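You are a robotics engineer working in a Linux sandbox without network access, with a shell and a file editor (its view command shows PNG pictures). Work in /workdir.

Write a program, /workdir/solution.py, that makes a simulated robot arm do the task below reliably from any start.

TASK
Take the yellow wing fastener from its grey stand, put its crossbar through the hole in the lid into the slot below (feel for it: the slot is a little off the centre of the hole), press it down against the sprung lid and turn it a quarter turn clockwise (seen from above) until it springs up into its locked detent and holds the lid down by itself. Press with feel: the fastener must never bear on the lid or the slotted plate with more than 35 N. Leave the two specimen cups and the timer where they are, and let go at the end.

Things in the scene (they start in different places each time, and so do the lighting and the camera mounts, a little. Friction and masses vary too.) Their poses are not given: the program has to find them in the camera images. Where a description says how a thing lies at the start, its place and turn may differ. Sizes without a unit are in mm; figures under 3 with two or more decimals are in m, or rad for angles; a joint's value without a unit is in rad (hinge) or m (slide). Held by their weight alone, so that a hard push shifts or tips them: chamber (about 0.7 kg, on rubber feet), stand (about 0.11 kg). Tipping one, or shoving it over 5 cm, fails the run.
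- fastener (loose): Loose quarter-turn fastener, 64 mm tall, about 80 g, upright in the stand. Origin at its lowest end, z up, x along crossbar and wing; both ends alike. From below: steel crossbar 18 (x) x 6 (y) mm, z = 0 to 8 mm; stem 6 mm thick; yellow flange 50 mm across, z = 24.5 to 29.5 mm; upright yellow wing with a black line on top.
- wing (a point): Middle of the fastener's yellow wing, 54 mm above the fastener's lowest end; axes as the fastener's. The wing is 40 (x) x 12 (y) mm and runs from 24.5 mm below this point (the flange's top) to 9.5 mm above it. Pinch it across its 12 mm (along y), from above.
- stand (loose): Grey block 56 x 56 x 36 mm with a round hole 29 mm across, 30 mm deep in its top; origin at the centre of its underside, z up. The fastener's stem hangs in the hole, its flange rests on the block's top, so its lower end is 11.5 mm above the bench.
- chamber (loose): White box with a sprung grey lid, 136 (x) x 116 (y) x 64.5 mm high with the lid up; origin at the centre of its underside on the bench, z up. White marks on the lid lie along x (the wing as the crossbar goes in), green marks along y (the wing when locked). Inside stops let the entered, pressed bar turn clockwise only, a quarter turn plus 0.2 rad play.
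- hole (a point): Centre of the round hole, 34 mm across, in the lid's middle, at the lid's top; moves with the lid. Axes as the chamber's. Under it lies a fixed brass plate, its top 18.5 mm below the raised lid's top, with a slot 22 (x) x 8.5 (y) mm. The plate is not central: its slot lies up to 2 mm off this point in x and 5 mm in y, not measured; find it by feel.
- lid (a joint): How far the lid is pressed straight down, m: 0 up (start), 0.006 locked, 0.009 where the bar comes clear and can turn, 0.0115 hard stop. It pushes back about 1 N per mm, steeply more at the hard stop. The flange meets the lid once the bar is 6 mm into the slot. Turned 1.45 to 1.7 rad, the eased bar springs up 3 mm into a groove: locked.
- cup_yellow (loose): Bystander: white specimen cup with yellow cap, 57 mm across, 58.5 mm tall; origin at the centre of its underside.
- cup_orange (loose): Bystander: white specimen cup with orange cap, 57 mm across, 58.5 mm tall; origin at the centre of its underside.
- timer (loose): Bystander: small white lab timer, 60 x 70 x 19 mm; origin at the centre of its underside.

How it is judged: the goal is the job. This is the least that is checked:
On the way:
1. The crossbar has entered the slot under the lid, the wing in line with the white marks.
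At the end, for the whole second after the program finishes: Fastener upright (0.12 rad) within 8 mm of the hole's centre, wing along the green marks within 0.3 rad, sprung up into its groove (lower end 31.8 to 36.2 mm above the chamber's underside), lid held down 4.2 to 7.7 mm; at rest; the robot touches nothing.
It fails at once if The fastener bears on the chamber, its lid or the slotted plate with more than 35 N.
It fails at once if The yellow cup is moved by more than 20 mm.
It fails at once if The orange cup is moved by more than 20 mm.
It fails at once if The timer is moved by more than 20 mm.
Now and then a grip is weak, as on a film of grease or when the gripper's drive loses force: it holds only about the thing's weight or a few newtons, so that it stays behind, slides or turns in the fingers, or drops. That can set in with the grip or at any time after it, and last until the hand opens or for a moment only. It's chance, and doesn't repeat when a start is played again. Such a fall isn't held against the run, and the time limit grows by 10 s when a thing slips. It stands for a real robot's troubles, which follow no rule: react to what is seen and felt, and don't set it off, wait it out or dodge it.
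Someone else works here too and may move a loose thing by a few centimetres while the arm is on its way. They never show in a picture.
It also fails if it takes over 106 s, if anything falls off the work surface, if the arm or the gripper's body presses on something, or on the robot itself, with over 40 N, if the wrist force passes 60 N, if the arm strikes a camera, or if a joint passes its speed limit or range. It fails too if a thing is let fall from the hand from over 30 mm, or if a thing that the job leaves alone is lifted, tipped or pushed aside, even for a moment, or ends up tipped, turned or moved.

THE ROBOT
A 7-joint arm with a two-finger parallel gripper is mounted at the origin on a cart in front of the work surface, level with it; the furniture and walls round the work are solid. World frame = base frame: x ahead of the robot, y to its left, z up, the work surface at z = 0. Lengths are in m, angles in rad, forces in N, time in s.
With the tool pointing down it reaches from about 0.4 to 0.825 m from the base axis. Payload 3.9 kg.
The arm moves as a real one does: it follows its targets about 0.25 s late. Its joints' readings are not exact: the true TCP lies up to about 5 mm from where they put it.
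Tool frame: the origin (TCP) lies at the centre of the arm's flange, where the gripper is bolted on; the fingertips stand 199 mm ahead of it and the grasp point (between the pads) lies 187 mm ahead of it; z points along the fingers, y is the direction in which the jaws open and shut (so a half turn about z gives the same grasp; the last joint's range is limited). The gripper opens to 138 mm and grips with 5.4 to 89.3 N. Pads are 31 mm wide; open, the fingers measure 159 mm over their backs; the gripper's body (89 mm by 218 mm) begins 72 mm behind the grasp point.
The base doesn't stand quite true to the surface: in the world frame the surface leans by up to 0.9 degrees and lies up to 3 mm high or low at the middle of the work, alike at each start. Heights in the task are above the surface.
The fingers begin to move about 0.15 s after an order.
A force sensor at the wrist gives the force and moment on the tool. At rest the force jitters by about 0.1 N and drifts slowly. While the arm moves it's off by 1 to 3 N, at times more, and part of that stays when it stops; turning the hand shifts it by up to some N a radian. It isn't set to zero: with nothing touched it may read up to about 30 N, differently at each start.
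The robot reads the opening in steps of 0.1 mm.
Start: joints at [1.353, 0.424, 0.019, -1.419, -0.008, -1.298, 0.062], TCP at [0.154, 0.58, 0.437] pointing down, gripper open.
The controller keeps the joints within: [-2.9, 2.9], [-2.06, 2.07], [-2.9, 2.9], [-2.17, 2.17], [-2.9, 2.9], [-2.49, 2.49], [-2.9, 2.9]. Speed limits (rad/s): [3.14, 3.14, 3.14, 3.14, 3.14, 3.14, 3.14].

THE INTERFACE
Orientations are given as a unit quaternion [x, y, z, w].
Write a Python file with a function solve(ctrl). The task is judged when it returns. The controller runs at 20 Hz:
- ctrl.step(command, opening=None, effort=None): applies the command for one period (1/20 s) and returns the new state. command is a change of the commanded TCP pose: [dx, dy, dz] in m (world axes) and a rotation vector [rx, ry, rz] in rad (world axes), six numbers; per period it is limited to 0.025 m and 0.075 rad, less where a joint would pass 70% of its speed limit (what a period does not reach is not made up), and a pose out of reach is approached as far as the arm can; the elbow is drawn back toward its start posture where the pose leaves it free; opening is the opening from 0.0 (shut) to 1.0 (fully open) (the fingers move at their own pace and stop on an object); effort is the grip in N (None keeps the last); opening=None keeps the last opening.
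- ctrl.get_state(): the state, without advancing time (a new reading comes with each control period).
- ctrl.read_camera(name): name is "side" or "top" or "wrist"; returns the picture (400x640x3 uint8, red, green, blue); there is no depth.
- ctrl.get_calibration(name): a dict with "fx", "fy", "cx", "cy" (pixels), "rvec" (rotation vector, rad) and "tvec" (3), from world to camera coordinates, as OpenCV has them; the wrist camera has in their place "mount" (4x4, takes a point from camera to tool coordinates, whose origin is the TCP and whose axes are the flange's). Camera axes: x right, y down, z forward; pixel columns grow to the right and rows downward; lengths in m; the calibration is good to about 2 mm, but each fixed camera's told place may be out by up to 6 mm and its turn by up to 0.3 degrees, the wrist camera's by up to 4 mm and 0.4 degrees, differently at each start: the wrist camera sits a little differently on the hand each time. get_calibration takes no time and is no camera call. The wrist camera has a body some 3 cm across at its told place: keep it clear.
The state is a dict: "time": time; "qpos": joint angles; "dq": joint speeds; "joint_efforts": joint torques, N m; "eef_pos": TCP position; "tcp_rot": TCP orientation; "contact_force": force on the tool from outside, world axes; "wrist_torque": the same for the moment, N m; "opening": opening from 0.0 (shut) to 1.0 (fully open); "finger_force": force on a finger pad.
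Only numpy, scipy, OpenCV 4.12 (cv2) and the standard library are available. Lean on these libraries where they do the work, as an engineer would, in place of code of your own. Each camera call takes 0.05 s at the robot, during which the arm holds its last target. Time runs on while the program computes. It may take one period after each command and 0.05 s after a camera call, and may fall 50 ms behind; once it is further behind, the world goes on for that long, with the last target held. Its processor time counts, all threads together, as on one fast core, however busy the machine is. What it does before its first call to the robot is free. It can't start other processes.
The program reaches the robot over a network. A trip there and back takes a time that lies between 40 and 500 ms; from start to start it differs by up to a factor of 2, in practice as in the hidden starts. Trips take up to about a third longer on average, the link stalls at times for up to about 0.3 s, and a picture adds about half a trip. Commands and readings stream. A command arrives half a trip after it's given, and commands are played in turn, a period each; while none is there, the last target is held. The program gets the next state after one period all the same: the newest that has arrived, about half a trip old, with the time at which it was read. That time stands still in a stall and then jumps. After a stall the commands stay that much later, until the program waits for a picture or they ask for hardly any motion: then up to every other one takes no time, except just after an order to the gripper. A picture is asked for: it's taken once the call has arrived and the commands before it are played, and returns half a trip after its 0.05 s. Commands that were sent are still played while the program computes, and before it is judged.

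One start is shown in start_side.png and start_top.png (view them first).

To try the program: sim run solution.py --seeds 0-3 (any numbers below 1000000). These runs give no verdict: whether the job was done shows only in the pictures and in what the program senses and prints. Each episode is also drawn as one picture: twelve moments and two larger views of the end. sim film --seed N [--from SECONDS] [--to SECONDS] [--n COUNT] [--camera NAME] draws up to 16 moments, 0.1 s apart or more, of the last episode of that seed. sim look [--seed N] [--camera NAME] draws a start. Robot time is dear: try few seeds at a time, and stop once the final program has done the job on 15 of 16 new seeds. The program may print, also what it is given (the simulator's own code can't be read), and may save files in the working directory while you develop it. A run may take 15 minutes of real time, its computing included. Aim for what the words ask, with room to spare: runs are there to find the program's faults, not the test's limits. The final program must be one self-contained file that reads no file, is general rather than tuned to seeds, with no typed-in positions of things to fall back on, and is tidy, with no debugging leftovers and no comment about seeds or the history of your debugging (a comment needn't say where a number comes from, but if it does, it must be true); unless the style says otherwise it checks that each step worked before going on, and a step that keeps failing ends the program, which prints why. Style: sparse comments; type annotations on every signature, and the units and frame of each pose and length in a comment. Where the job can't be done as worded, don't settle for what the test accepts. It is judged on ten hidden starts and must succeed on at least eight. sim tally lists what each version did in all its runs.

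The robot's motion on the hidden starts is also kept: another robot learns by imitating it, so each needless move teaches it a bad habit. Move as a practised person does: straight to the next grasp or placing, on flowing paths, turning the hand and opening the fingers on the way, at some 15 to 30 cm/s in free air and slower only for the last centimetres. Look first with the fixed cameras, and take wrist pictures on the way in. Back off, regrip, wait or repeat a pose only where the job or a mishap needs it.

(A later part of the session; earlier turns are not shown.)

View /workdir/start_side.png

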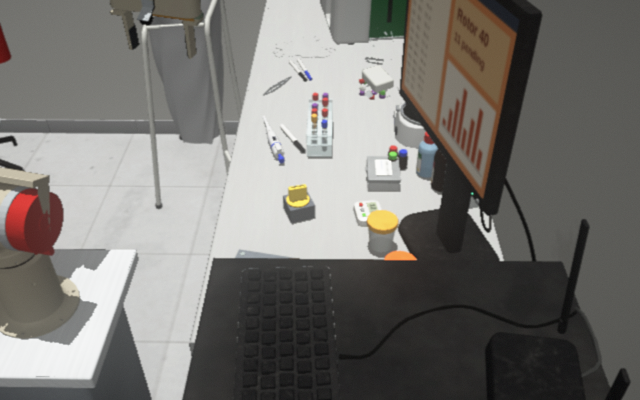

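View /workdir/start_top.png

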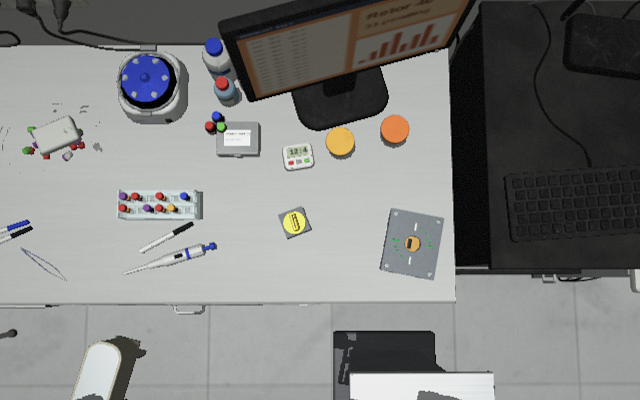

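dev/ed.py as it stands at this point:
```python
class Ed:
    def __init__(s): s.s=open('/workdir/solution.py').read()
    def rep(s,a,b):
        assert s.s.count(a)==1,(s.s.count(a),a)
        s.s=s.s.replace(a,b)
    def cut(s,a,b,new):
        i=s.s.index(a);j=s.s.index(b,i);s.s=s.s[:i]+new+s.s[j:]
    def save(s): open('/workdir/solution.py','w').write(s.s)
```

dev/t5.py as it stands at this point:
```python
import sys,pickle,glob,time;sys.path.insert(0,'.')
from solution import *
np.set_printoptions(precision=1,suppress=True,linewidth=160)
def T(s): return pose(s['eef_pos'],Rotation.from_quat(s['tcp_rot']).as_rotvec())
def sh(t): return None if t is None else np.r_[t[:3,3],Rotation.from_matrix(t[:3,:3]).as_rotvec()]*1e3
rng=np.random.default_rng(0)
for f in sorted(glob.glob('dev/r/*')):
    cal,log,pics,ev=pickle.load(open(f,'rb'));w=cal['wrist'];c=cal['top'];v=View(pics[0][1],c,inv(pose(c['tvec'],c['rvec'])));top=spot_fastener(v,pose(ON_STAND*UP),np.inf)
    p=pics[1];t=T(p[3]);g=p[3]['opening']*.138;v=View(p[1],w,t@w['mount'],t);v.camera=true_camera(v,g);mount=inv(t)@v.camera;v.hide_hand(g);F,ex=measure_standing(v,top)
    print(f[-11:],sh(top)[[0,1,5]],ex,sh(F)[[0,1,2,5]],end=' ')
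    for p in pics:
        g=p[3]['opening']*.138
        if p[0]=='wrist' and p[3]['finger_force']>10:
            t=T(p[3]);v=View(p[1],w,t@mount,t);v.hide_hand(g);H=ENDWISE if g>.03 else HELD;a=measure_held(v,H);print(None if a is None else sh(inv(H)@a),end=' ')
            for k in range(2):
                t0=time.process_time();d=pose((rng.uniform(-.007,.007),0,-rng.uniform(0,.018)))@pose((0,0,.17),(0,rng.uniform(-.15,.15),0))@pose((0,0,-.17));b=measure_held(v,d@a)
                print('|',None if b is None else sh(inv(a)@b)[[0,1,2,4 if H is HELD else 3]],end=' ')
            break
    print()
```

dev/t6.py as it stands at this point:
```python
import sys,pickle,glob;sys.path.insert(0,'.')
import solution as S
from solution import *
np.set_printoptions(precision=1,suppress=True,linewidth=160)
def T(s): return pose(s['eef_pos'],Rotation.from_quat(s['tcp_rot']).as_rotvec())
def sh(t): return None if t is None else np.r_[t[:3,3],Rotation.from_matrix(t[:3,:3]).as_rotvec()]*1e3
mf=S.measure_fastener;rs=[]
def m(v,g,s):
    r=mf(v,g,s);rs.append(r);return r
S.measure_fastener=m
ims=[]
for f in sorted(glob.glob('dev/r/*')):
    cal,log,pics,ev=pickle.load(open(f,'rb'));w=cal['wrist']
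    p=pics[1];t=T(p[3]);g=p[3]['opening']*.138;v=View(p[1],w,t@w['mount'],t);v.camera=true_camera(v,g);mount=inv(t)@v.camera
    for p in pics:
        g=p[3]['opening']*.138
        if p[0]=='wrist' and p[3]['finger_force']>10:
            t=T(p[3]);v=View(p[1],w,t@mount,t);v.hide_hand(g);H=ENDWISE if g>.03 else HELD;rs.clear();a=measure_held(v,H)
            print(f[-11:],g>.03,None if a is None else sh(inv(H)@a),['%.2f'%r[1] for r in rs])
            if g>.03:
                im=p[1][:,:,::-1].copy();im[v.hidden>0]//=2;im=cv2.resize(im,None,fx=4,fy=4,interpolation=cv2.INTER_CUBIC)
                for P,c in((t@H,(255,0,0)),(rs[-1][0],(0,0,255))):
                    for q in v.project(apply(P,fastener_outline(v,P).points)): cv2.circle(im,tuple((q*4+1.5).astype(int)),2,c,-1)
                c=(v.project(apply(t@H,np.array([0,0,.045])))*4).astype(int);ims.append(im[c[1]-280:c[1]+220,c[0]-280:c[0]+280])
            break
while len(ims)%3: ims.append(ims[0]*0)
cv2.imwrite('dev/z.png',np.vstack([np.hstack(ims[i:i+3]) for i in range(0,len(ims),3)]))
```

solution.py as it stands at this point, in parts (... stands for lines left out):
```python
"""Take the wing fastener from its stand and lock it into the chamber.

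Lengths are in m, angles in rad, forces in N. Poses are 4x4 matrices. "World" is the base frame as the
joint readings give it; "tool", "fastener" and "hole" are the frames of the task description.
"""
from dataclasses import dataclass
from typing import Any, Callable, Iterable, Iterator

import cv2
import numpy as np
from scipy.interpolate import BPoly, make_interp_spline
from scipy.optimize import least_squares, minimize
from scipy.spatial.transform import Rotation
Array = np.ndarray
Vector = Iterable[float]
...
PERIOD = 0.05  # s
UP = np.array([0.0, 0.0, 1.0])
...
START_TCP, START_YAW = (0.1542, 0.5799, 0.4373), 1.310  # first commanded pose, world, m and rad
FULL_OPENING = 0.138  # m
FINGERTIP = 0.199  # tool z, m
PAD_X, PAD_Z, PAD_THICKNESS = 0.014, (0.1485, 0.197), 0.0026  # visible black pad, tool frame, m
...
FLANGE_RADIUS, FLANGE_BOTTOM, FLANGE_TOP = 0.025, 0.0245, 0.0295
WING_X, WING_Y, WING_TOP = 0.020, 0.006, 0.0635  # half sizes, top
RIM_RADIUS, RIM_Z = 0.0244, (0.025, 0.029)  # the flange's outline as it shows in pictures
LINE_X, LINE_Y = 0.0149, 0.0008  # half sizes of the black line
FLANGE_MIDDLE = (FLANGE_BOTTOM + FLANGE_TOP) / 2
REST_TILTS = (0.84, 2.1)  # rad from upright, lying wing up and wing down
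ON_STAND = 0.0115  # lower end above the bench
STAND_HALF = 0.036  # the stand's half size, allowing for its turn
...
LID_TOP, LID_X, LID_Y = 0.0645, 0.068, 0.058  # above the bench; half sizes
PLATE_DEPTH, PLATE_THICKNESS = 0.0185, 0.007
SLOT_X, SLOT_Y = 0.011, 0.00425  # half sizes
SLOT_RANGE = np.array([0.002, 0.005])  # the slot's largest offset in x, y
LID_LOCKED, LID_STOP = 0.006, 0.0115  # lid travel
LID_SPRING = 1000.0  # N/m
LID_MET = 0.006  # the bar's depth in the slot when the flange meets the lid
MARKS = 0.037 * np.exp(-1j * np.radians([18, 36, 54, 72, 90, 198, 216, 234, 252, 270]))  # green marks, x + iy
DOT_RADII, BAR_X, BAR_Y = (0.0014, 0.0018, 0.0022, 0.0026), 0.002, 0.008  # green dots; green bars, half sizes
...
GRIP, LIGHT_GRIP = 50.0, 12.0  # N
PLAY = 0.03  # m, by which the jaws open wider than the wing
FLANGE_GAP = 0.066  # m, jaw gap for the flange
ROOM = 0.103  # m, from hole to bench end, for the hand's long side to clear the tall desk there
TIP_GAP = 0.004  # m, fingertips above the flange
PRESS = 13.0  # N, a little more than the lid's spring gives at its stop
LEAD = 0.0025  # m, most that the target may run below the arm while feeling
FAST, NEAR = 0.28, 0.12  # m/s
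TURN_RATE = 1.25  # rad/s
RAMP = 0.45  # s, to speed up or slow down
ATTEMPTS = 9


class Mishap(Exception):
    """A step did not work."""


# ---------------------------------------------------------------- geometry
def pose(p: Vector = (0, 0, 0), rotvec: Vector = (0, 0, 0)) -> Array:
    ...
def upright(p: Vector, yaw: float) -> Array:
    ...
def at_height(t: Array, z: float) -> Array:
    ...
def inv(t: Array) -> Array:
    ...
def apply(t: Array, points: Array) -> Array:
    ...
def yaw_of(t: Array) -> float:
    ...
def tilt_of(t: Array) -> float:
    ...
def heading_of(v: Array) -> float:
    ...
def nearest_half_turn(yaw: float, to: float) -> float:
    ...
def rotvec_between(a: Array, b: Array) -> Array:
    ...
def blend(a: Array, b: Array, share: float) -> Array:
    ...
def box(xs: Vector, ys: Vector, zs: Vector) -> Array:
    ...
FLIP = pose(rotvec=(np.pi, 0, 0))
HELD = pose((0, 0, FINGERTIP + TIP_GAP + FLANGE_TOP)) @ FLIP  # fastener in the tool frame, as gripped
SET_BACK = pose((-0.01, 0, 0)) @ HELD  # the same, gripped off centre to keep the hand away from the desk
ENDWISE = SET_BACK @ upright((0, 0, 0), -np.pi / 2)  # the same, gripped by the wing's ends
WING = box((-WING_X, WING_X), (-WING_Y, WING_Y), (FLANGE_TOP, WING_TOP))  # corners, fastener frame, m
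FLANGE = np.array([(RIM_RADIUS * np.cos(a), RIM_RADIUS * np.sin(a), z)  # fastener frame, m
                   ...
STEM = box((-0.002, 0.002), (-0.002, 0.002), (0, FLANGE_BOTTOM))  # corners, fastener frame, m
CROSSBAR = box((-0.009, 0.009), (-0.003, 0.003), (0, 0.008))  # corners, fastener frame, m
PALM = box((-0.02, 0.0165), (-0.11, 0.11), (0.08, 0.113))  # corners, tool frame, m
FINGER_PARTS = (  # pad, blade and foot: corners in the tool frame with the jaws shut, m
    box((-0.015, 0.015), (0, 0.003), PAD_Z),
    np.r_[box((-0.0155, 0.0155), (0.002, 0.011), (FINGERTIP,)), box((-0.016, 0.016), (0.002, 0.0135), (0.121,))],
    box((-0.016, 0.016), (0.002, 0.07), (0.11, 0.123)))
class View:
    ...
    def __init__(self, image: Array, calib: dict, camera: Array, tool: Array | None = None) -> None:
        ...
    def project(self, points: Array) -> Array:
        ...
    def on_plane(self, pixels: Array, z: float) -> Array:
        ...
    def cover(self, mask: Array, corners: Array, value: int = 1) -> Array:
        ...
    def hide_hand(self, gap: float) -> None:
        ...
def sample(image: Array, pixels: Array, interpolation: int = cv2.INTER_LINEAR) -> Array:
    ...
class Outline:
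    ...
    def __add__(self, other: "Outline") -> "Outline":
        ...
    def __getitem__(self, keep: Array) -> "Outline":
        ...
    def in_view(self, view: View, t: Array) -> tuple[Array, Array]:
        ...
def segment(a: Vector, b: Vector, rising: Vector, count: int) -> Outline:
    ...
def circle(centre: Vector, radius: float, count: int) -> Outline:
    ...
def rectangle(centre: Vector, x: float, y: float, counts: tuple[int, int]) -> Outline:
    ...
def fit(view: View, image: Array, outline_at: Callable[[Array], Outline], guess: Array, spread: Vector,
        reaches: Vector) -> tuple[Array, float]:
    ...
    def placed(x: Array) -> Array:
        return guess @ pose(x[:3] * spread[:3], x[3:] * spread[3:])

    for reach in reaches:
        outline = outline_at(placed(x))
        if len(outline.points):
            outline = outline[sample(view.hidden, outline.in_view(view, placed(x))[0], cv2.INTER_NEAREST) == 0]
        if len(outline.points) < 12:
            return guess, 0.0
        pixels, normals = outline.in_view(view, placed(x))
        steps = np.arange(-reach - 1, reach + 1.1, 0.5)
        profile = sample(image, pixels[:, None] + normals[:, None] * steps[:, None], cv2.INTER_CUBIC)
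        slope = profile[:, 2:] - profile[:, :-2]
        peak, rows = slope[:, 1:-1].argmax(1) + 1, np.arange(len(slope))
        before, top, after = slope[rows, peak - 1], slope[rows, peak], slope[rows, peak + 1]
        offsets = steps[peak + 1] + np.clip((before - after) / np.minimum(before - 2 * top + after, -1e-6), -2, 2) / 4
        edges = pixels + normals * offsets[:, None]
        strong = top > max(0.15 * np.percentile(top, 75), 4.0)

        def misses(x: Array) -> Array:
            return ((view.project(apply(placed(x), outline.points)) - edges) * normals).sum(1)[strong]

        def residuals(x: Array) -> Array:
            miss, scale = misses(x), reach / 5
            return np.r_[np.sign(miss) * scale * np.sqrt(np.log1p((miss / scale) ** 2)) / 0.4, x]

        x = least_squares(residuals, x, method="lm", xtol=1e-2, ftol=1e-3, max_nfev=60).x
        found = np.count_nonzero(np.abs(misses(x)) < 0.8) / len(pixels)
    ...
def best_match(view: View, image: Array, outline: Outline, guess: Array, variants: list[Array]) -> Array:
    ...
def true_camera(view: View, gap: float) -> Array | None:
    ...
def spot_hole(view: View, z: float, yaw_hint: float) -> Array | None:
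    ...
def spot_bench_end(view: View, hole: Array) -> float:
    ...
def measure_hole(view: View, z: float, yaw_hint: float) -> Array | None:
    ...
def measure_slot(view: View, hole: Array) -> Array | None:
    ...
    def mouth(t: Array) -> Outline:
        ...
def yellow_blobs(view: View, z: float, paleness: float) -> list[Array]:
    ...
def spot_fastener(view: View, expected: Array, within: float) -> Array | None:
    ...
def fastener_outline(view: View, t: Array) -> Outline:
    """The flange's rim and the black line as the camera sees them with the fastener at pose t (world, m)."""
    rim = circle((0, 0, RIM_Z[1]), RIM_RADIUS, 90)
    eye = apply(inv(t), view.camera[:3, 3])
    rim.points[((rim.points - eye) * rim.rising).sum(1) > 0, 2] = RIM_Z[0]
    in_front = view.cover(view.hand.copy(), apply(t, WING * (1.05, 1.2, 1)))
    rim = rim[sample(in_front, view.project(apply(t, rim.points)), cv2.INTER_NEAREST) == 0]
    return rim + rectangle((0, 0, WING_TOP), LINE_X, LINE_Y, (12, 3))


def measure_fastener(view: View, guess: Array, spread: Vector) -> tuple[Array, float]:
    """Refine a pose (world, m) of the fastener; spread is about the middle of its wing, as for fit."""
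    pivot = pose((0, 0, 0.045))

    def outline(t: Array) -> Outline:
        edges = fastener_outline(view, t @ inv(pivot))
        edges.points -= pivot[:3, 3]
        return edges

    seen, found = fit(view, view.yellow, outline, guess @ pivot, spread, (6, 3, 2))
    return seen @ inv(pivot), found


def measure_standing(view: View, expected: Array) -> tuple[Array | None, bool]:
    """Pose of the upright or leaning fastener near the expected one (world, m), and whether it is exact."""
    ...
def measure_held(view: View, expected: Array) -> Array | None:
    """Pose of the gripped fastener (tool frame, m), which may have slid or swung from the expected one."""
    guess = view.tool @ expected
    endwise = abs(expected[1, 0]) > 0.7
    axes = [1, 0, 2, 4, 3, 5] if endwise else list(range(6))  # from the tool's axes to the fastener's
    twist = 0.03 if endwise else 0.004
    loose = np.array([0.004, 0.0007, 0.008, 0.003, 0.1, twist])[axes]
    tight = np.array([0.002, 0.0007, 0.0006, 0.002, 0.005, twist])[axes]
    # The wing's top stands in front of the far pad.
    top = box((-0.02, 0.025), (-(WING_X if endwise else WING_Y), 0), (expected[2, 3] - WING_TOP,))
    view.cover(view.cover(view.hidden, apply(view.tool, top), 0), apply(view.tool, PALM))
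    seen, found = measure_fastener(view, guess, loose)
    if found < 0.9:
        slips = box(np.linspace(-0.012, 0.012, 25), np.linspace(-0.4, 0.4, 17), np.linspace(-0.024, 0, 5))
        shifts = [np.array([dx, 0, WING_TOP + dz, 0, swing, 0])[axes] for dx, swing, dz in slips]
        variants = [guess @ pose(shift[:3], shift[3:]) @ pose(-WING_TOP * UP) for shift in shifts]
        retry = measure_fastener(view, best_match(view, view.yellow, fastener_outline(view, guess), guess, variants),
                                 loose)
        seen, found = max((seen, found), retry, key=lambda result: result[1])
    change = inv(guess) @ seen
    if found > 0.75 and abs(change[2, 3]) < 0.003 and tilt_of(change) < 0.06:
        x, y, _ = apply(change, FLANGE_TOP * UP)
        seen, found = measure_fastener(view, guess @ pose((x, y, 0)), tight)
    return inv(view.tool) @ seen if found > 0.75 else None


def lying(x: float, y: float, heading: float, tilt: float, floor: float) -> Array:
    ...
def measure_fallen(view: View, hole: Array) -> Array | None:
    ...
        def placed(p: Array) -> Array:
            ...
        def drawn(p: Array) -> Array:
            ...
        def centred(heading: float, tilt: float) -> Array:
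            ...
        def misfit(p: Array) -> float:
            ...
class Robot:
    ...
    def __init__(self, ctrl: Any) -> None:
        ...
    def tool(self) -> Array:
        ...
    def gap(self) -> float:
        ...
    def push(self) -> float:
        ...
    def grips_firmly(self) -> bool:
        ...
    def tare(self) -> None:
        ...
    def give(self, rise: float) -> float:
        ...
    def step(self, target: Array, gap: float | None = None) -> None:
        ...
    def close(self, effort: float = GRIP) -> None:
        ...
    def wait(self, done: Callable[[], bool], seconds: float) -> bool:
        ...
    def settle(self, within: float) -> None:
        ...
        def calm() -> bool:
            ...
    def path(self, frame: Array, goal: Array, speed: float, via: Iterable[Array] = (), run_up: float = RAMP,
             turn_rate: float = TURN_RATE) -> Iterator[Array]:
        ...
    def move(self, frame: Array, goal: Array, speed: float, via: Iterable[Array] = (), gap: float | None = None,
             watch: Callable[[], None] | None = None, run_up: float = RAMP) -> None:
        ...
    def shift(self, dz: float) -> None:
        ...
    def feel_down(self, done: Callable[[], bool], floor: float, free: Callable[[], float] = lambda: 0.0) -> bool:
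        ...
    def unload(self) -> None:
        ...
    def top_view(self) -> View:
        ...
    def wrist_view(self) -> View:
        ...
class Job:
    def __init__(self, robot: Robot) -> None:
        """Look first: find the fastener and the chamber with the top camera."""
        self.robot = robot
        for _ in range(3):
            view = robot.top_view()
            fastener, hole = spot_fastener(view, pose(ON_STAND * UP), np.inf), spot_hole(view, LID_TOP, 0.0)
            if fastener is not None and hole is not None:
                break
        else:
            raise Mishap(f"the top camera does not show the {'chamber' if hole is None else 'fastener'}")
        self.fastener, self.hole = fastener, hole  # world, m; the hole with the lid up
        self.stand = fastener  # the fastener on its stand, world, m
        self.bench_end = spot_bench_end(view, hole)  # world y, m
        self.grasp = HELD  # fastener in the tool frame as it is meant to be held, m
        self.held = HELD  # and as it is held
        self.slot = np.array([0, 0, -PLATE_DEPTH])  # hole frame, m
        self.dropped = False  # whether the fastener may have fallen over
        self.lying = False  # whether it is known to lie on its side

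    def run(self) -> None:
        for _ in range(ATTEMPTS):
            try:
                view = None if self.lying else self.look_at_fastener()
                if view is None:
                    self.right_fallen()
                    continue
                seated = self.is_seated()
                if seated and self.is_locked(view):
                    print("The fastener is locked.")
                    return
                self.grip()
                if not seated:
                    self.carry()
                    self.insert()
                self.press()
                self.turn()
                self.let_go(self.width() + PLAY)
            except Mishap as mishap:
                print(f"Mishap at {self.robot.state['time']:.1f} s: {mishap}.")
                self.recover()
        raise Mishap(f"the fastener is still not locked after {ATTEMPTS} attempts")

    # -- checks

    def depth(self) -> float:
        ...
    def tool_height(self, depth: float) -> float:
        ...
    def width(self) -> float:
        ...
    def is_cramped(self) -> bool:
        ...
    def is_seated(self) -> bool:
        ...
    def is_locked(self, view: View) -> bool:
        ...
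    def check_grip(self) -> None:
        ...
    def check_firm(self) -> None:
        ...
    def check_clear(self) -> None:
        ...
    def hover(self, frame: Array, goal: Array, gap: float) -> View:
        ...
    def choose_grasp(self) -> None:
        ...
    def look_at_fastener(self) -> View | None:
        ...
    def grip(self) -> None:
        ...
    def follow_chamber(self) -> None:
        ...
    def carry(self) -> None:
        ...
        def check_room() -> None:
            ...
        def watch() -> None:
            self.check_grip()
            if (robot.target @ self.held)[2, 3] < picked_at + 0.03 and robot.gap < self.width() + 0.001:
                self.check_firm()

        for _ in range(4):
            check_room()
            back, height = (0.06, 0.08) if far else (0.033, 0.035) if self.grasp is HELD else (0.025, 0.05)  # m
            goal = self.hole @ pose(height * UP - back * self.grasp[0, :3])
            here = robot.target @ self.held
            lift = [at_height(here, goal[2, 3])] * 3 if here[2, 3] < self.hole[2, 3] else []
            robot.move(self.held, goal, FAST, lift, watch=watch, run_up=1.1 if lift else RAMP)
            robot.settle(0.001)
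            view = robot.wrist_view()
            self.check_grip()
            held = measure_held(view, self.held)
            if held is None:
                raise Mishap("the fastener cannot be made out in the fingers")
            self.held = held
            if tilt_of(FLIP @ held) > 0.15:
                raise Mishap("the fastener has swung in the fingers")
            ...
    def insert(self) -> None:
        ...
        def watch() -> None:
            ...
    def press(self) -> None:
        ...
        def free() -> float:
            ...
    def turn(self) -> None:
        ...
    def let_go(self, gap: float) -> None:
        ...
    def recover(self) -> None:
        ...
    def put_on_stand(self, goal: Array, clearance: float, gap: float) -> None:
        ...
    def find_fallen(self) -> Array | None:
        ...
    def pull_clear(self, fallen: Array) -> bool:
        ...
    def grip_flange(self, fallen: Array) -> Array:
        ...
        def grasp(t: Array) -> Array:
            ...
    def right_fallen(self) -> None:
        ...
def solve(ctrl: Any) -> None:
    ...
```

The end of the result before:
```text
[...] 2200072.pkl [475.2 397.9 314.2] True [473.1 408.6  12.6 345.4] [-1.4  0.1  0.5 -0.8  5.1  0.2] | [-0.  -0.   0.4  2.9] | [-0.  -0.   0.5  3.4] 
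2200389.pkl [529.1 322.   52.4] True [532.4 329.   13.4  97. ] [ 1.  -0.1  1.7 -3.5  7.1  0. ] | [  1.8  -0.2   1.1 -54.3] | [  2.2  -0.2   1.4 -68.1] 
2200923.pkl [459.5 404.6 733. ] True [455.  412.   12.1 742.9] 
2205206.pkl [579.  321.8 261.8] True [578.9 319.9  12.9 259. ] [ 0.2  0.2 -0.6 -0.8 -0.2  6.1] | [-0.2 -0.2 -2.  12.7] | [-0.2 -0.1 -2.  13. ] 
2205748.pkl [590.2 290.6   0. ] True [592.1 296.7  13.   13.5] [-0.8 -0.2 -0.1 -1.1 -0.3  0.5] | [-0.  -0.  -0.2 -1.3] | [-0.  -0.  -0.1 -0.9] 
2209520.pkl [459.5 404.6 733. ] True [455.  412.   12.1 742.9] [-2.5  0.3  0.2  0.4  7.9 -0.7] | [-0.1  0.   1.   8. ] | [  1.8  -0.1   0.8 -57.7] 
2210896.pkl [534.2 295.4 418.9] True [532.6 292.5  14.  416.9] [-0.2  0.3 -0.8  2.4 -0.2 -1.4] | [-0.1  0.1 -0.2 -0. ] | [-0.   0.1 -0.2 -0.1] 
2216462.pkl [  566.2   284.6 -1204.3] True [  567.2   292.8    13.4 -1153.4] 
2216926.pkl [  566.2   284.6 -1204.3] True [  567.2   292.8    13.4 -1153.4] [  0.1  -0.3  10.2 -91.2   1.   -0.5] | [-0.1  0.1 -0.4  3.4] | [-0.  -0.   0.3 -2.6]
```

```bash
cd /workdir && python3 dev/t6.py >/dev/null; cat > dev/t7.py <<'E'
import sys,pickle,glob;sys.path.insert(0,'.')
from solution import *
np.set_printoptions(precision=1,suppress=True,linewidth=200)
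def T(s): return pose(s['eef_pos'],Rotation.from_quat(s['tcp_rot']).as_rotvec())
for f in('2216926','2205206'):
    cal,log,pics,ev=pickle.load(open('dev/r/%s.pkl'%f,'rb'));w=cal['wrist']
    p=pics[1];t=T(p[3]);g=p[3]['opening']*.138;v=View(p[1],w,t@w['mount'],t);v.camera=true_camera(v,g);mount=inv(t)@v.camera;print(mount[:3,3]*1e3)
    p=pics[3];t=T(p[3]);g=p[3]['opening']*.138;v=View(p[1],w,t@mount,t);v.hide_hand(g);P=t@ENDWISE
    o=fastener_outline(v,P);px,n=o.in_view(v,P);st=np.arange(-7,7.1,.25)
    pr=sample(v.yellow,px[:,None]+n[:,None]*st[:,None],cv2.INTER_CUBIC);sl=pr[:,4:]-pr[:,:-4]
    off=st[sl.argmax(1)+2];print('rim',off[:-30]);print('line',off[-30:]);print(pr[len(pr)//5,::4],pr[-25,::4],pr[-10,::4],pr[-2,::4],sep='\n')
E
python3 dev/t7.py
```

View /workdir/dev/z.png

```text
[66.6 18.7 21.3]
rim [ 0.8  0.8  1.2  1.   1.2  0.8  1.2  1.5  1.5  1.   0.5  0.8  1.2  1.2 -1.  -1.  -0.8 -0.5 -0.2 -1.  -0.2 -1.2 -0.8 -1.  -0.8 -1.5 -1.2 -1.2]
line [-0.2 -0.2 -0.2 -0.5 -0.2 -0.2 -0.2 -0.2 -0.2 -0.2 -0.2 -0.2  0.5  0.5  0.8  1.2  1.2  1.2  1.2  1.2  1.2  1.2  1.2  1.2  1.2  1.2  1.5 -0.2 -0.2 -0.2]
[ -0.    0.3   1.2   1.7   3.3  15.   46.8  79.6 114.9 143.2 150.1 147.9 149.  151.1 151.5]
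[174.4 160.8 109.5  45.3  19.1  23.6  60.2 129.6 173.6 175.1 174.8 172.3 167.2 162.7 155.7]
[174.4 174.6 172.9 155.8  88.1  33.3  20.4  31.3  78.5 145.8 171.8 174.3 173.9 173.2 170.5]
[ 25.   26.1  26.4  24.8  23.4  27.2  56.7 120.1 166.8 171.1 164.9 161.7 159.9 157.6 155. ]
[68.8 17.9 20.5]
rim [-0.8 -1.  -0.5 -0.8 -1.  -1.2 -0.8 -1.  -1.  -1.  -1.5 -1.2 -1.  -1.  -1.2 -1.5 -0.2 -0.8 -0.5 -0.8 -0.2  0.   0.2  0.   0.   0.   0.2  0.5]
line [-0.8 -0.8 -0.8 -0.8 -0.8 -0.8 -0.8 -1.  -0.8 -0.8 -0.8 -0.8 -1.8 -1.5 -1.5  1.5  1.8  1.5  1.5  2.   1.8  2.   1.8  2.   1.8  1.8  2.   0.5  0.2  0.2]
[  9.4   5.4   5.1   4.3   3.9  16.4  60.9  99.4 127.2 141.4 139.4 145.4 145.7 144.8 144.5]
[143.7 125.5  62.6  17.2   6.9  18.7  72.2 137.  141.8 141.3 141.2 138.1 132.9 112.3  51.7]
[140.  141.5 141.4 140.4 110.6  37.9   5.9  10.   37.   96.5 143.7 145.1 144.8 145.1 144.4]
[ 26.1  26.4  24.6  26.6  26.4  23.6  34.2  74.3 123.9 141.5 144.3 144.8 143.  140.8 138.7]
```

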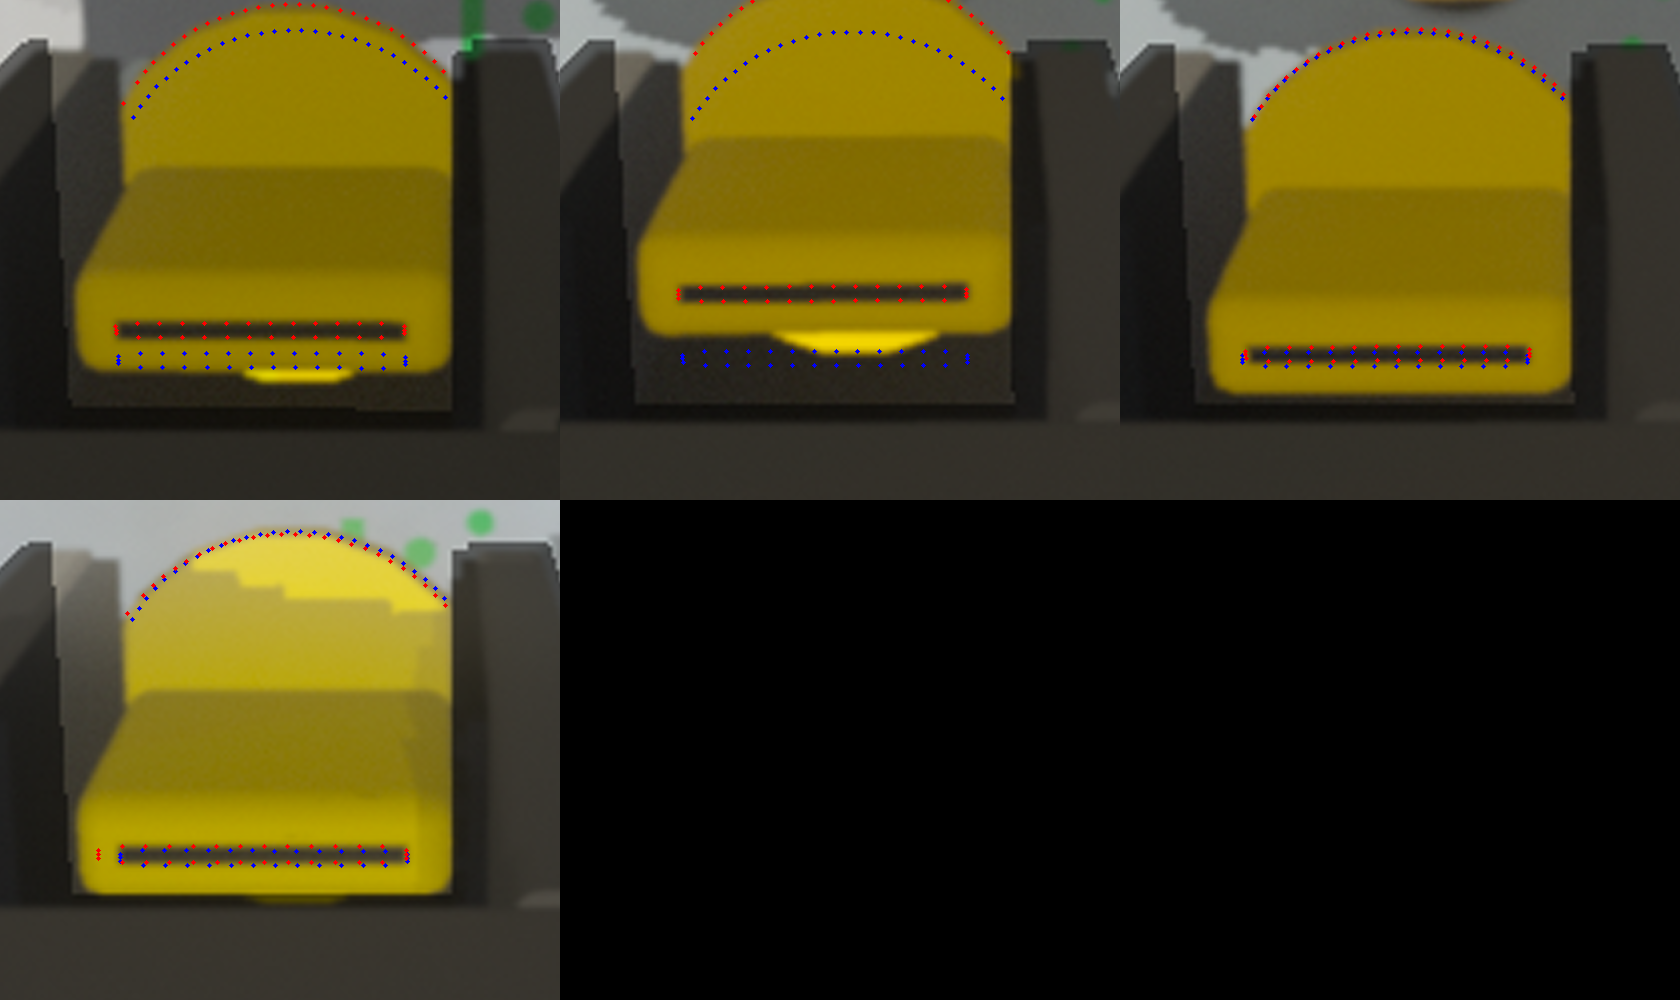

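```bash
cd /workdir && python3 - <<'E'
import sys;sys.path.insert(0,'dev')
from ed import Ed
e=Ed()
e.rep("LINE_X, LINE_Y, (12, 3))","LINE_X, LINE_Y, (12, 6))")
e.rep("""    twist = 0.03 if endwise else 0.004
    loose = np.array([0.004, 0.0007, 0.008, 0.003, 0.1, twist])[axes]
    tight = np.array([0.002, 0.0007, 0.0006, 0.002, 0.005, twist])[axes]
""","""    roll, twist = (0.015, 0.03) if endwise else (0.003, 0.004)  # rad that the pads leave free
    loose = np.array([0.004, 0.0007, 0.008, roll, 0.1, twist])[axes]
    tight = np.array([0.002, 0.0007, 0.0006, roll, 0.005, twist])[axes]
""")
e.save()
E
python3 dev/t6.py; python3 dev/t5.py | cut -c1-190|grep '|'
```

```text
2176172.pkl False [ 0.3 -0.2 -0.8  0.  -1.1  0.3] ['1.00', '1.00']
2179468.pkl False [ 0.2  0.  -0.7  1.7 -0.4  1.6] ['0.99', '0.99']
2180605.pkl False [ 0.3  0.  -0.3  1.5  0.1  1.7] ['1.00', '1.00']
2181442.pkl False [ 0.1  0.3 -0.5  2.9  6.9  0.9] ['0.99', '1.00']
2181464.pkl False [-0.3  0.  -0.7  2.8  2.9  1. ] ['1.00', '1.00']
2181521.pkl False [ 1.4 -0.1 -1.1  1.3 -1.5  1.4] ['1.00', '1.00']
2181532.pkl False [ 0.7 -0.1 -0.6 -0.5 -1.4  1.2] ['0.98', '0.99']
2182128.pkl False [-0.5  0.4 -0.1  2.7 11.5 -1.1] ['0.99', '0.95']
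2182180.pkl False [ 0.3 -0.  -1.7  1.9  0.7 -0.6] ['1.00', '1.00']
2182219.pkl False [ 0.1 -0.1 -0.7 -1.1  2.7 -0.2] ['0.98', '0.99']
2189310.pkl False [-0.3 -0.  -0.   0.8  1.7 -1.8] ['1.00', '1.00']
2197171.pkl True [-0.5  3.2 -0.2 -2.7  6.6  3.2] ['0.45', '0.97', '0.97']
2198495.pkl True [-0.8  7.1  0.1 -4.3 13.  -2.4] ['0.23', '0.86', '0.83']
2200072.pkl False [-1.4  0.1  0.5 -1.   5.5  0.2] ['0.99', '1.00']
2200389.pkl False [ 0.9 -0.2  1.5 -5.1  7.4 -0.1] ['0.95', '0.93']
2205206.pkl True [ 0.3  0.2 -1.1  0.7 -2.2 10.3] ['0.94', '0.95']
2205748.pkl False [-0.8 -0.2 -0.2 -1.6 -0.8  0.4] ['1.00', '1.00']
2209520.pkl False [-2.5  0.3  0.2  0.5  9.9 -0.5] ['0.97', '0.99']
2210896.pkl False [-0.2  0.4 -0.7  3.4  0.5 -1.6] ['0.99', '0.99']
2216926.pkl True None ['0.92', '0.74']
2176172.pkl [555.9 370.7   0. ] True [551.2 373.3  12.6 -18.1] [ 0.3 -0.2 -0.8  0.  -1.1  0.3] | [-0.  -0.  -0.2 -1.1] | [ 0.  -0.  -0.2 -1.4] 
2179468.pkl [ 468.8  303.2 -209.4] True [ 466.8  318.6   13.4 -232.7] [ 0.2  0.  -0.7  1.7 -0.4  1.6] | [-0.   0.  -0.1 -0.9] | [ 0.   0.  -0.1 -0.4] 
2180605.pkl [ 468.8  303.2 -209.4] True [ 466.8  318.6   13.4 -232.7] [ 0.3  0.  -0.3  1.5  0.1  1.7] | [ 0.   0.  -0.1 -1.1] | [ 0.   0.   0.  -0.3] 
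2181442.pkl [449.5 356.1 890.1] True [451.8 358.9  11.6 892.8] [ 0.1  0.3 -0.5  2.9  6.9  0.9] | [-0.1  0.1 -0.   1.8] | [-0.1  0.1  0.1  2.4] 
2181464.pkl [375.6 382.1 785.4] True [371.4 391.   12.7 784.4] [-0.3  0.  -0.7  2.8  2.9  1. ] | [-0.   0.  -0.3 -0.4] | [-0.1  0.  -0.2  0.1] 
2181521.pkl [452.4 336.6   0. ] True [447.4 346.3  13.4 -60.9] [ 1.4 -0.1 -1.1  1.3 -1.5  1.4] | [-0.   0.  -0.4 -2.6] | [-0.   0.  -0.4 -2.4] 
2181532.pkl [527.5 313.5  52.4] True [530.  325.6  12.2  89.8] [ 0.7 -0.1 -0.6 -0.5 -1.4  1.2] | [  1.8  -0.1   0.8 -54.7] | [-0.  -0.  -0.3 -1.7] 
2182128.pkl [502.1 418.8 209.4] True [493.8 429.3  10.4 216.3] [-0.5  0.4 -0.1  2.7 11.5 -1.1] | [-0.1  0.1  0.8  6.6] | [  1.6   0.    2.8 -37.7] 
2182180.pkl [501.2 393.2 523.6] True [503.2 395.8  13.4 572.5] [ 0.3 -0.  -1.7  1.9  0.7 -0.6] | [-0.1  0.  -0.8 -3.1] | [-0.1  0.  -0.8 -3. ] 
2182219.pkl [544.8 278.4   0. ] True [552.6 282.2  14.2 -76.6] [ 0.1 -0.1 -0.7 -1.1  2.7 -0.2] | [  2.4  -0.1   0.8 -75.3] | [-0.1 -0.  -0.2  0.1] 
2189310.pkl [485.5 331.8   0. ] True [491.2 338.6  13.5  12.6] [-0.3 -0.  -0.   0.8  1.7 -1.8] | [-0.   0.   0.2  1.1] | [-0.   0.   0.1  0.9] 
2197171.pkl [543.2 302.2 418.9] True [546.6 309.2  13.  404.2] [-0.5  3.2 -0.2 -2.7  6.6  3.2] | [-0.  -0.1  0.1 -2.4] | [-0.  -0.1  0.1 -2.3] 
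2198495.pkl [579.  321.8 261.8] True [583.  311.7  12.6 248.6] [-0.8  7.1  0.1 -4.3 13.  -2.4] | [-0.1 -0.3  0.4 -9.2] | [-0.  -0.2  0.4 -8.6] 
2200072.pkl [475.2 397.9 314.2] True [473.1 408.6  12.6 345.1] [-1.4  0.1  0.5 -1.   5.5  0.2] | [-0.  -0.   0.4  2.6] | [-0.  -0.   0.4  2.9] 
2200389.pkl [529.1 322.   52.4] True [532.3 329.   13.3  97. ] [ 0.9 -0.2  1.5 -5.1  7.4 -0.1] | [  1.8  -0.1   1.1 -55.8] | [ 0.  -0.1  1.   5.2] 
2205206.pkl [579.  321.8 261.8] True [578.9 319.9  13.  259. ] [ 0.3  0.2 -1.1  0.7 -2.2 10.3] | [-0.3 -0.1 -1.6 11.7] | [-0.3 -0.1 -1.6 11.2] 
2205748.pkl [590.2 290.6   0. ] True [592.1 296.7  13.1  13.5] [-0.8 -0.2 -0.2 -1.6 -0.8  0.4] | [-0.  -0.  -0.1 -0.5] | [-0.  -0.  -0.1 -0.6] 
2209520.pkl [459.5 404.6 733. ] True [455.  412.   12.3 743.2] [-2.5  0.3  0.2  0.5  9.9 -0.5] | [-0.   0.   1.   6.5] | [  1.8  -0.1   0.8 -58.8] 
2210896.pkl [534.2 295.4 418.9] True [532.6 292.5  14.1 416.7] [-0.2  0.4 -0.7  3.4  0.5 -1.6] | [-0.1  0.1 -0.2 -0.1] | [-0.   0.1 -0.2 -0.5] 
Traceback (most recent call last):
  File "/workdir/dev/t5.py", line 16, in <module>
    t0=time.process_time();d=pose((rng.uniform(-.007,.007),0,-rng.uniform(0,.018)))@pose((0,0,.17),(0,rng.uniform(-.15,.15),0))@pose((0,0,-.17));b=measure_held(v,d@a)
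                                                                                                                                                                  ~^~
ValueError: matmul: Input operand 1 does not have enough dimensions (has 0, gufunc core with signature (n?,k),(k,m?)->(n?,m?) requires 1)
```

```bash
cd /workdir && python3 - <<'E'
import sys;sys.path.insert(0,'dev')
from ed import Ed
e=Ed()
e.rep("np.abs(misses(x)) < 0.8)","np.abs(misses(x)) < 0.4 * reach)")
e.rep("""def measure_fastener(view: View, guess: Array, spread: Vector) -> tuple[Array, float]:
    \"\"\"Refine a pose (world, m) of the fastener; spread is about the middle of its wing, as for fit.\"\"\"""","""def measure_fastener(view: View, guess: Array, spread: Vector, reaches: Vector = (6, 3, 2)) -> tuple[Array, float]:
    \"\"\"Refine a pose (world, m) of the fastener as fit does; spread is about the middle of its wing.\"\"\"""")
e.rep("guess @ pivot, spread, (6, 3, 2))","guess @ pivot, spread, reaches)")
e.rep("""    roll, twist = (0.015, 0.03) if endwise else (0.003, 0.004)  # rad that the pads leave free
""","""    roll, twist = (0.006, 0.03) if endwise else (0.003, 0.004)  # rad that the pads leave free
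    reaches = (6, 4, 3.5)  # pixels; from this close the flange's rim is a band whose look changes with the light
""")
e.rep("measure_fastener(view, guess, loose)","measure_fastener(view, guess, loose, reaches)")
e.rep("""        retry = measure_fastener(view, best_match(view, view.yellow, fastener_outline(view, guess), guess, variants),
                                 loose)
        seen, found = max((seen, found), retry, key=lambda result: result[1])
""","""        start = best_match(view, view.yellow, fastener_outline(view, guess), guess, variants)
        seen, found = max((seen, found), measure_fastener(view, start, loose, reaches), key=lambda result: result[1])
""")
e.rep("""    change = inv(guess) @ seen
    if found > 0.75 and abs(change[2, 3]) < 0.003 and tilt_of(change) < 0.06:
        x, y, _ = apply(change, FLANGE_TOP * UP)
        seen, found = measure_fastener(view, guess @ pose((x, y, 0)), tight)
    return inv(view.tool) @ seen if found > 0.75 else None
""","""    x, y, _ = apply(inv(guess) @ seen, FLANGE_TOP * UP)
    unslipped, found_unslipped = measure_fastener(view, guess @ pose((x, y, 0)), tight, reaches)
    if found_unslipped > found - 0.1:
        seen = unslipped
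    return inv(view.tool) @ seen if max(found, found_unslipped) > 0.72 else None
""")
e.save()
E
sed -i 's/def m(v,g,s):/def m(*a):/; s/r=mf(v,g,s)/r=mf(*a)/' dev/t6.py
python3 dev/t6.py; python3 dev/t5.py | cut -c1-190|grep '|' | cut -c55-
```

```text
2176172.pkl False [ 0.3 -0.2 -0.8 -0.1 -1.2  0.2] ['1.00', '1.00']
2179468.pkl False [ 0.2  0.  -0.7  1.9 -1.   2.4] ['1.00', '1.00']
2180605.pkl False [ 0.3  0.  -0.4  1.5 -0.2  2.4] ['1.00', '1.00']
2181442.pkl False [ 0.1  0.3 -0.5  3.3  7.   1.6] ['1.00', '1.00']
2181464.pkl False [-0.3  0.  -0.7  3.   2.8  1.2] ['1.00', '1.00']
2181521.pkl False [ 1.4 -0.  -1.2  1.3 -2.5  1.7] ['1.00', '1.00']
2181532.pkl False [ 0.7 -0.1 -0.7 -0.8 -1.5  1.2] ['1.00', '1.00']
2182128.pkl False [-0.6  0.5  0.   3.9 13.5 -1.4] ['1.00', '1.00']
2182180.pkl False [ 0.3 -0.  -1.9  1.6 -0.1 -0.7] ['1.00', '1.00']
2182219.pkl False [ 0.1 -0.2 -0.7 -1.3  3.1  0. ] ['1.00', '1.00']
2189310.pkl False [-0.3 -0.  -0.   0.9  1.9 -1.9] ['1.00', '1.00']
2197171.pkl True [-0.5  3.1 -0.2 -3.7  6.1 -1.9] ['0.58', '1.00', '1.00']
2198495.pkl True [-0.7  7.   0.1 -7.9 11.4 -0.6] ['0.29', '0.97', '0.97']
2200072.pkl False [-1.4  0.1  0.6 -1.1  6.2  0.4] ['1.00', '1.00']
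2200389.pkl False [ 1.  -0.2  1.8 -5.   8.3  0.1] ['1.00', '1.00']
2205206.pkl True [ 0.2  0.2 -1.2  3.5 -1.1  4.9] ['1.00', '1.00']
2205748.pkl False [-0.8 -0.3 -0.2 -1.8 -0.8  0.4] ['1.00', '1.00']
2209520.pkl False [-2.5  0.3  0.3  0.9 10.6 -0.7] ['1.00', '1.00']
2210896.pkl False [-0.2  0.4 -0.8  3.6 -0.1 -2.3] ['1.00', '1.00']
2216926.pkl True [ -1.2  -0.4  -0.1 -11.1  16.1  -7.8] ['1.00', '1.00']
6 -18.1] [ 0.3 -0.2 -0.8 -0.1 -1.2  0.2] | [-0.  -0.  -0.2 -1.1] | [-0.   0.  -0.2 -1.5] 
   13.4 -232.7] [ 0.2  0.  -0.7  1.9 -1.   2.4] | [-0.   0.  -0.2 -0.7] | [-0.   0.  -0.1 -0.5] 
   13.4 -232.7] [ 0.3  0.  -0.4  1.5 -0.2  2.4] | [  1.8  -0.1  -0.1 -59.9] | [ 0.   0.  -0.2 -1.3] 
6 892.8] [ 0.1  0.3 -0.5  3.3  7.   1.6] | [-0.1  0.1  0.1  1.9] | [-0.1  0.1  0.1  2. ] 
7 784.4] [-0.3  0.  -0.7  3.   2.8  1.2] | [   5.    -0.1    3.2 -145.6] | [-0.   0.  -0.1  0.1] 
4 -60.9] [ 1.4 -0.  -1.2  1.3 -2.5  1.7] | [-0.   0.  -0.3 -1.7] | [-0.   0.  -0.3 -1.8] 
2  89.8] [ 0.7 -0.1 -0.7 -0.8 -1.5  1.2] | [  1.8  -0.1   0.9 -55. ] | [ 0.  -0.  -0.2 -1.7] 
4 216.3] [-0.6  0.5  0.   3.9 13.5 -1.4] | [ 0.1  0.   4.2 21.4] | [  1.2   0.1   2.  -26.5] 
4 572.5] [ 0.3 -0.  -1.9  1.6 -0.1 -0.7] | [-0.   0.  -0.4 -2.2] | [-0.1  0.  -0.5 -2.2] 
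2 -76.6] [ 0.1 -0.2 -0.7 -1.3  3.1  0. ] | [-0.  -0.   0.7  6.1] | [-0.  -0.  -0.1  0. ] 
5  12.6] [-0.3 -0.  -0.   0.9  1.9 -1.9] | [-0.   0.   0.1  0.9] | [  2.1  -0.    2.3 -55.5] 
  404.2] [-0.5  3.1 -0.2 -3.7  6.1 -1.9] | [-0.  -0.   0.1 -1.6] | [-0.  -0.1  0.1 -2.1] 
6 248.6] [-0.7  7.   0.1 -7.9 11.4 -0.6] | [-0.1 -0.2  0.5 -7.5] | [-0.1 -0.2  0.6 -7.7] 
6 345.1] [-1.4  0.1  0.6 -1.1  6.2  0.4] | [  3.    0.    3.7 -76. ] | [0.  0.  0.6 3.1] 
3  97. ] [ 1.  -0.2  1.8 -5.   8.3  0.1] | [ 0.  -0.   0.9  4.6] | [  2.2  -0.1   1.3 -68.6] 
  259. ] [ 0.2  0.2 -1.2  3.5 -1.1  4.9] | [-0.2 -0.1 -1.4 11.1] | [-0.2 -0.1 -1.4 10.7] 
1  13.5] [-0.8 -0.3 -0.2 -1.8 -0.8  0.4] | [-0.  -0.  -0.1 -0.7] | [-0.  -0.  -0.1 -0.5] 
3 743.2] [-2.5  0.3  0.3  0.9 10.6 -0.7] | [-0.   0.   0.7  4.7] | [   4.6   -0.1    3.9 -127.2] 
1 416.7] [-0.2  0.4 -0.8  3.6 -0.1 -2.3] | [-0.   0.  -0.1  0.3] | [-0.   0.  -0.1  0. ] 
292.8    13.4 -1153.1] [ -1.2  -0.4  -0.1 -11.1  16.1  -7.8] | [  0.7   5.7   7.2 126.9] | [-0.2 -0.1  0.7 -8.1]
```

```bash
cd /workdir && python3 - <<'E'
import sys;sys.path.insert(0,'dev')
from ed import Ed
e=Ed()
e.cut("    x, y, _ = apply(inv(guess) @ seen","\n\ndef lying","""    if found < 0.72:
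        return None
    change = inv(guess) @ seen
    if abs(change[2, 3]) < 0.003 and tilt_of(change) < 0.06:
        x, y, _ = apply(change, FLANGE_TOP * UP)
        seen, _ = measure_fastener(view, guess @ pose((x, y, 0)), tight, reaches)
    return inv(view.tool) @ seen
""")
e.save()
E
cat > dev/t8.py <<'E'
import sys,pickle,glob,time;sys.path.insert(0,'.')
from solution import *
np.set_printoptions(precision=1,suppress=True,linewidth=160)
def T(s): return pose(s['eef_pos'],Rotation.from_quat(s['tcp_rot']).as_rotvec())
V=[]
for f in sorted(glob.glob('dev/r/*')):
    cal,log,pics,ev=pickle.load(open(f,'rb'));w=cal['wrist']
    p=pics[1];t=T(p[3]);g=p[3]['opening']*.138;v=View(p[1],w,t@w['mount'],t);v.camera=true_camera(v,g);mount=inv(t)@v.camera
    for p in pics:
        g=p[3]['opening']*.138
        if p[0]=='wrist' and p[3]['finger_force']>10: V.append((p[1],w,T(p[3])@mount,T(p[3]),g));break
src=open('solution.py').read()
for name,reps in (('wide',[]),('mid',[('(6, 4, 3.5)','(6, 4, 3)')]),('strict',[('(6, 4, 3.5)','(6, 3, 2)')]),('wide retry',[('if found < 0.9:\n        slips','if found < 0.97:\n        slips')]),('mid retry',[('(6, 4, 3.5)','(6, 4, 3)'),('if found < 0.9:\n        slips','if found < 0.97:\n        slips')])):
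    s=src
    for a,b in reps: assert a in s;s=s.replace(a,b)
    import types;M=types.ModuleType('m');sys.modules['m']=M;exec(s,M.__dict__);rng=np.random.default_rng(0);E=[];N=[]
    for im,w,c,t,g in V:
        def mh(H):
            v=M.View(im,w,c,t);v.hide_hand(g);return M.measure_held(v,H)
        H=ENDWISE if g>.03 else HELD;a=mh(H)
        if a is None: print('none');continue
        if g>.03: N.append(((a-H)[:3,3]*1e3).round(1))
        for k in range(8):
            d=pose((rng.uniform(-.007,.007),0,-rng.uniform(0,.018)))@pose((0,0,.17),(0,rng.uniform(-.15,.15),0))@pose((0,0,-.17));b=mh(d@a)
            E.append([99,99] if b is None else np.abs((b-a)[[0,2],3])*1e3)
    E=np.array(E);print(name,len(E),'none',(E[:,0]==99).sum(),'x>1.5',(E[:,0]>1.5).sum(),'x>3',(E[:,0]>3).sum(),'z>3',(E[:,1]>3).sum(),N)
E
python3 dev/t8.py
```

```text
wide 160 none 0 x>1.5 10 x>3 0 z>3 0 [array([ 3.1, -0.5,  0.2]), array([ 7. , -0.7, -0.1]), array([0.2, 0.2, 1.2]), array([-0.4, -1.2,  0.1])]
mid 160 none 0 x>1.5 11 x>3 0 z>3 0 [array([ 3.1, -0.4,  0.2]), array([ 7. , -0.7, -0.1]), array([0.2, 0.2, 1.2]), array([-0.4, -1.2,  0.1])]
strict 160 none 0 x>1.5 15 x>3 1 z>3 0 [array([ 3.2, -0.4,  0.1]), array([ 7.2, -0.6, -0.1]), array([0.1, 0.3, 1.1]), array([-0.3, -1.1,  0.1])]
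wide retry 160 none 0 x>1.5 0 x>3 0 z>3 0 [array([ 3.1, -0.5,  0.2]), array([ 7. , -0.7, -0.1]), array([0.2, 0.2, 1.2]), array([-0.4, -1.2,  0.1])]
mid retry 160 none 0 x>1.5 0 x>3 0 z>3 0 [array([ 3.1, -0.4,  0.2]), array([ 7. , -0.7, -0.1]), array([0.2, 0.2, 1.2]), array([-0.4, -1.2,  0.1])]
```

```bash
cd /workdir && python3 - <<'E'
import sys;sys.path.insert(0,'dev')
from ed import Ed
e=Ed()
e.rep("if found < 0.9:\n        slips","if found < 0.97:\n        slips")
e.rep("from dataclasses import dataclass\n","from collections import Counter\nfrom dataclasses import dataclass\n")
e.rep("ATTEMPTS = 9\n","ATTEMPTS, REPEATS = 10, 4  # most passes through the job; most mishaps of one kind\n")
e.rep("""    def run(self) -> None:
        for _""","""    def run(self) -> None:
        mishaps: Counter[str] = Counter()
        for _""")
e.rep("""                self.recover()
""","""                self.recover()
                mishaps[str(mishap)] += 1
                if mishaps[str(mishap)] == REPEATS:
                    raise Mishap(f"{mishap}, {REPEATS} times now") from mishap
""")
e.rep("""            if held is None:
                raise Mishap("the fastener cannot be made out in the fingers")
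            self.held = held
            if tilt_of(FLIP @ held) > 0.15:
""","""            if held is not None:
                self.held = held
            elif not self.by_feel:
                self.by_feel = True
                raise Mishap("the fastener cannot be made out in the fingers")
            if tilt_of(FLIP @ self.held) > 0.15:
""")
e.rep("        self.dropped = False  # whether the fastener may have","        self.by_feel = False  # whether to go on if, after a fresh grip, the picture again does not confirm it\n        self.dropped = False  # whether the fastener may have")
e.save()
E
awk 'length>120' solution.py; sim run solution.py --seeds 106
```

```text
seed 106: ran (40.05 s)
  peaks (forces smoothed over 0.04 s; joint_speed as a share of its limit): {'wrist_N': 14.24, 'joint_speed': 0.44}
  printed:
    The lid is held down 9.3 mm, the wing is +0.81 rad off the green marks.
    The lid is held down 6.1 mm, the wing is +0.02 rad off the green marks.
    The fastener is locked.
seed 106 drawn, picture: /workdir/pics/film_47_106.png
1 run
```

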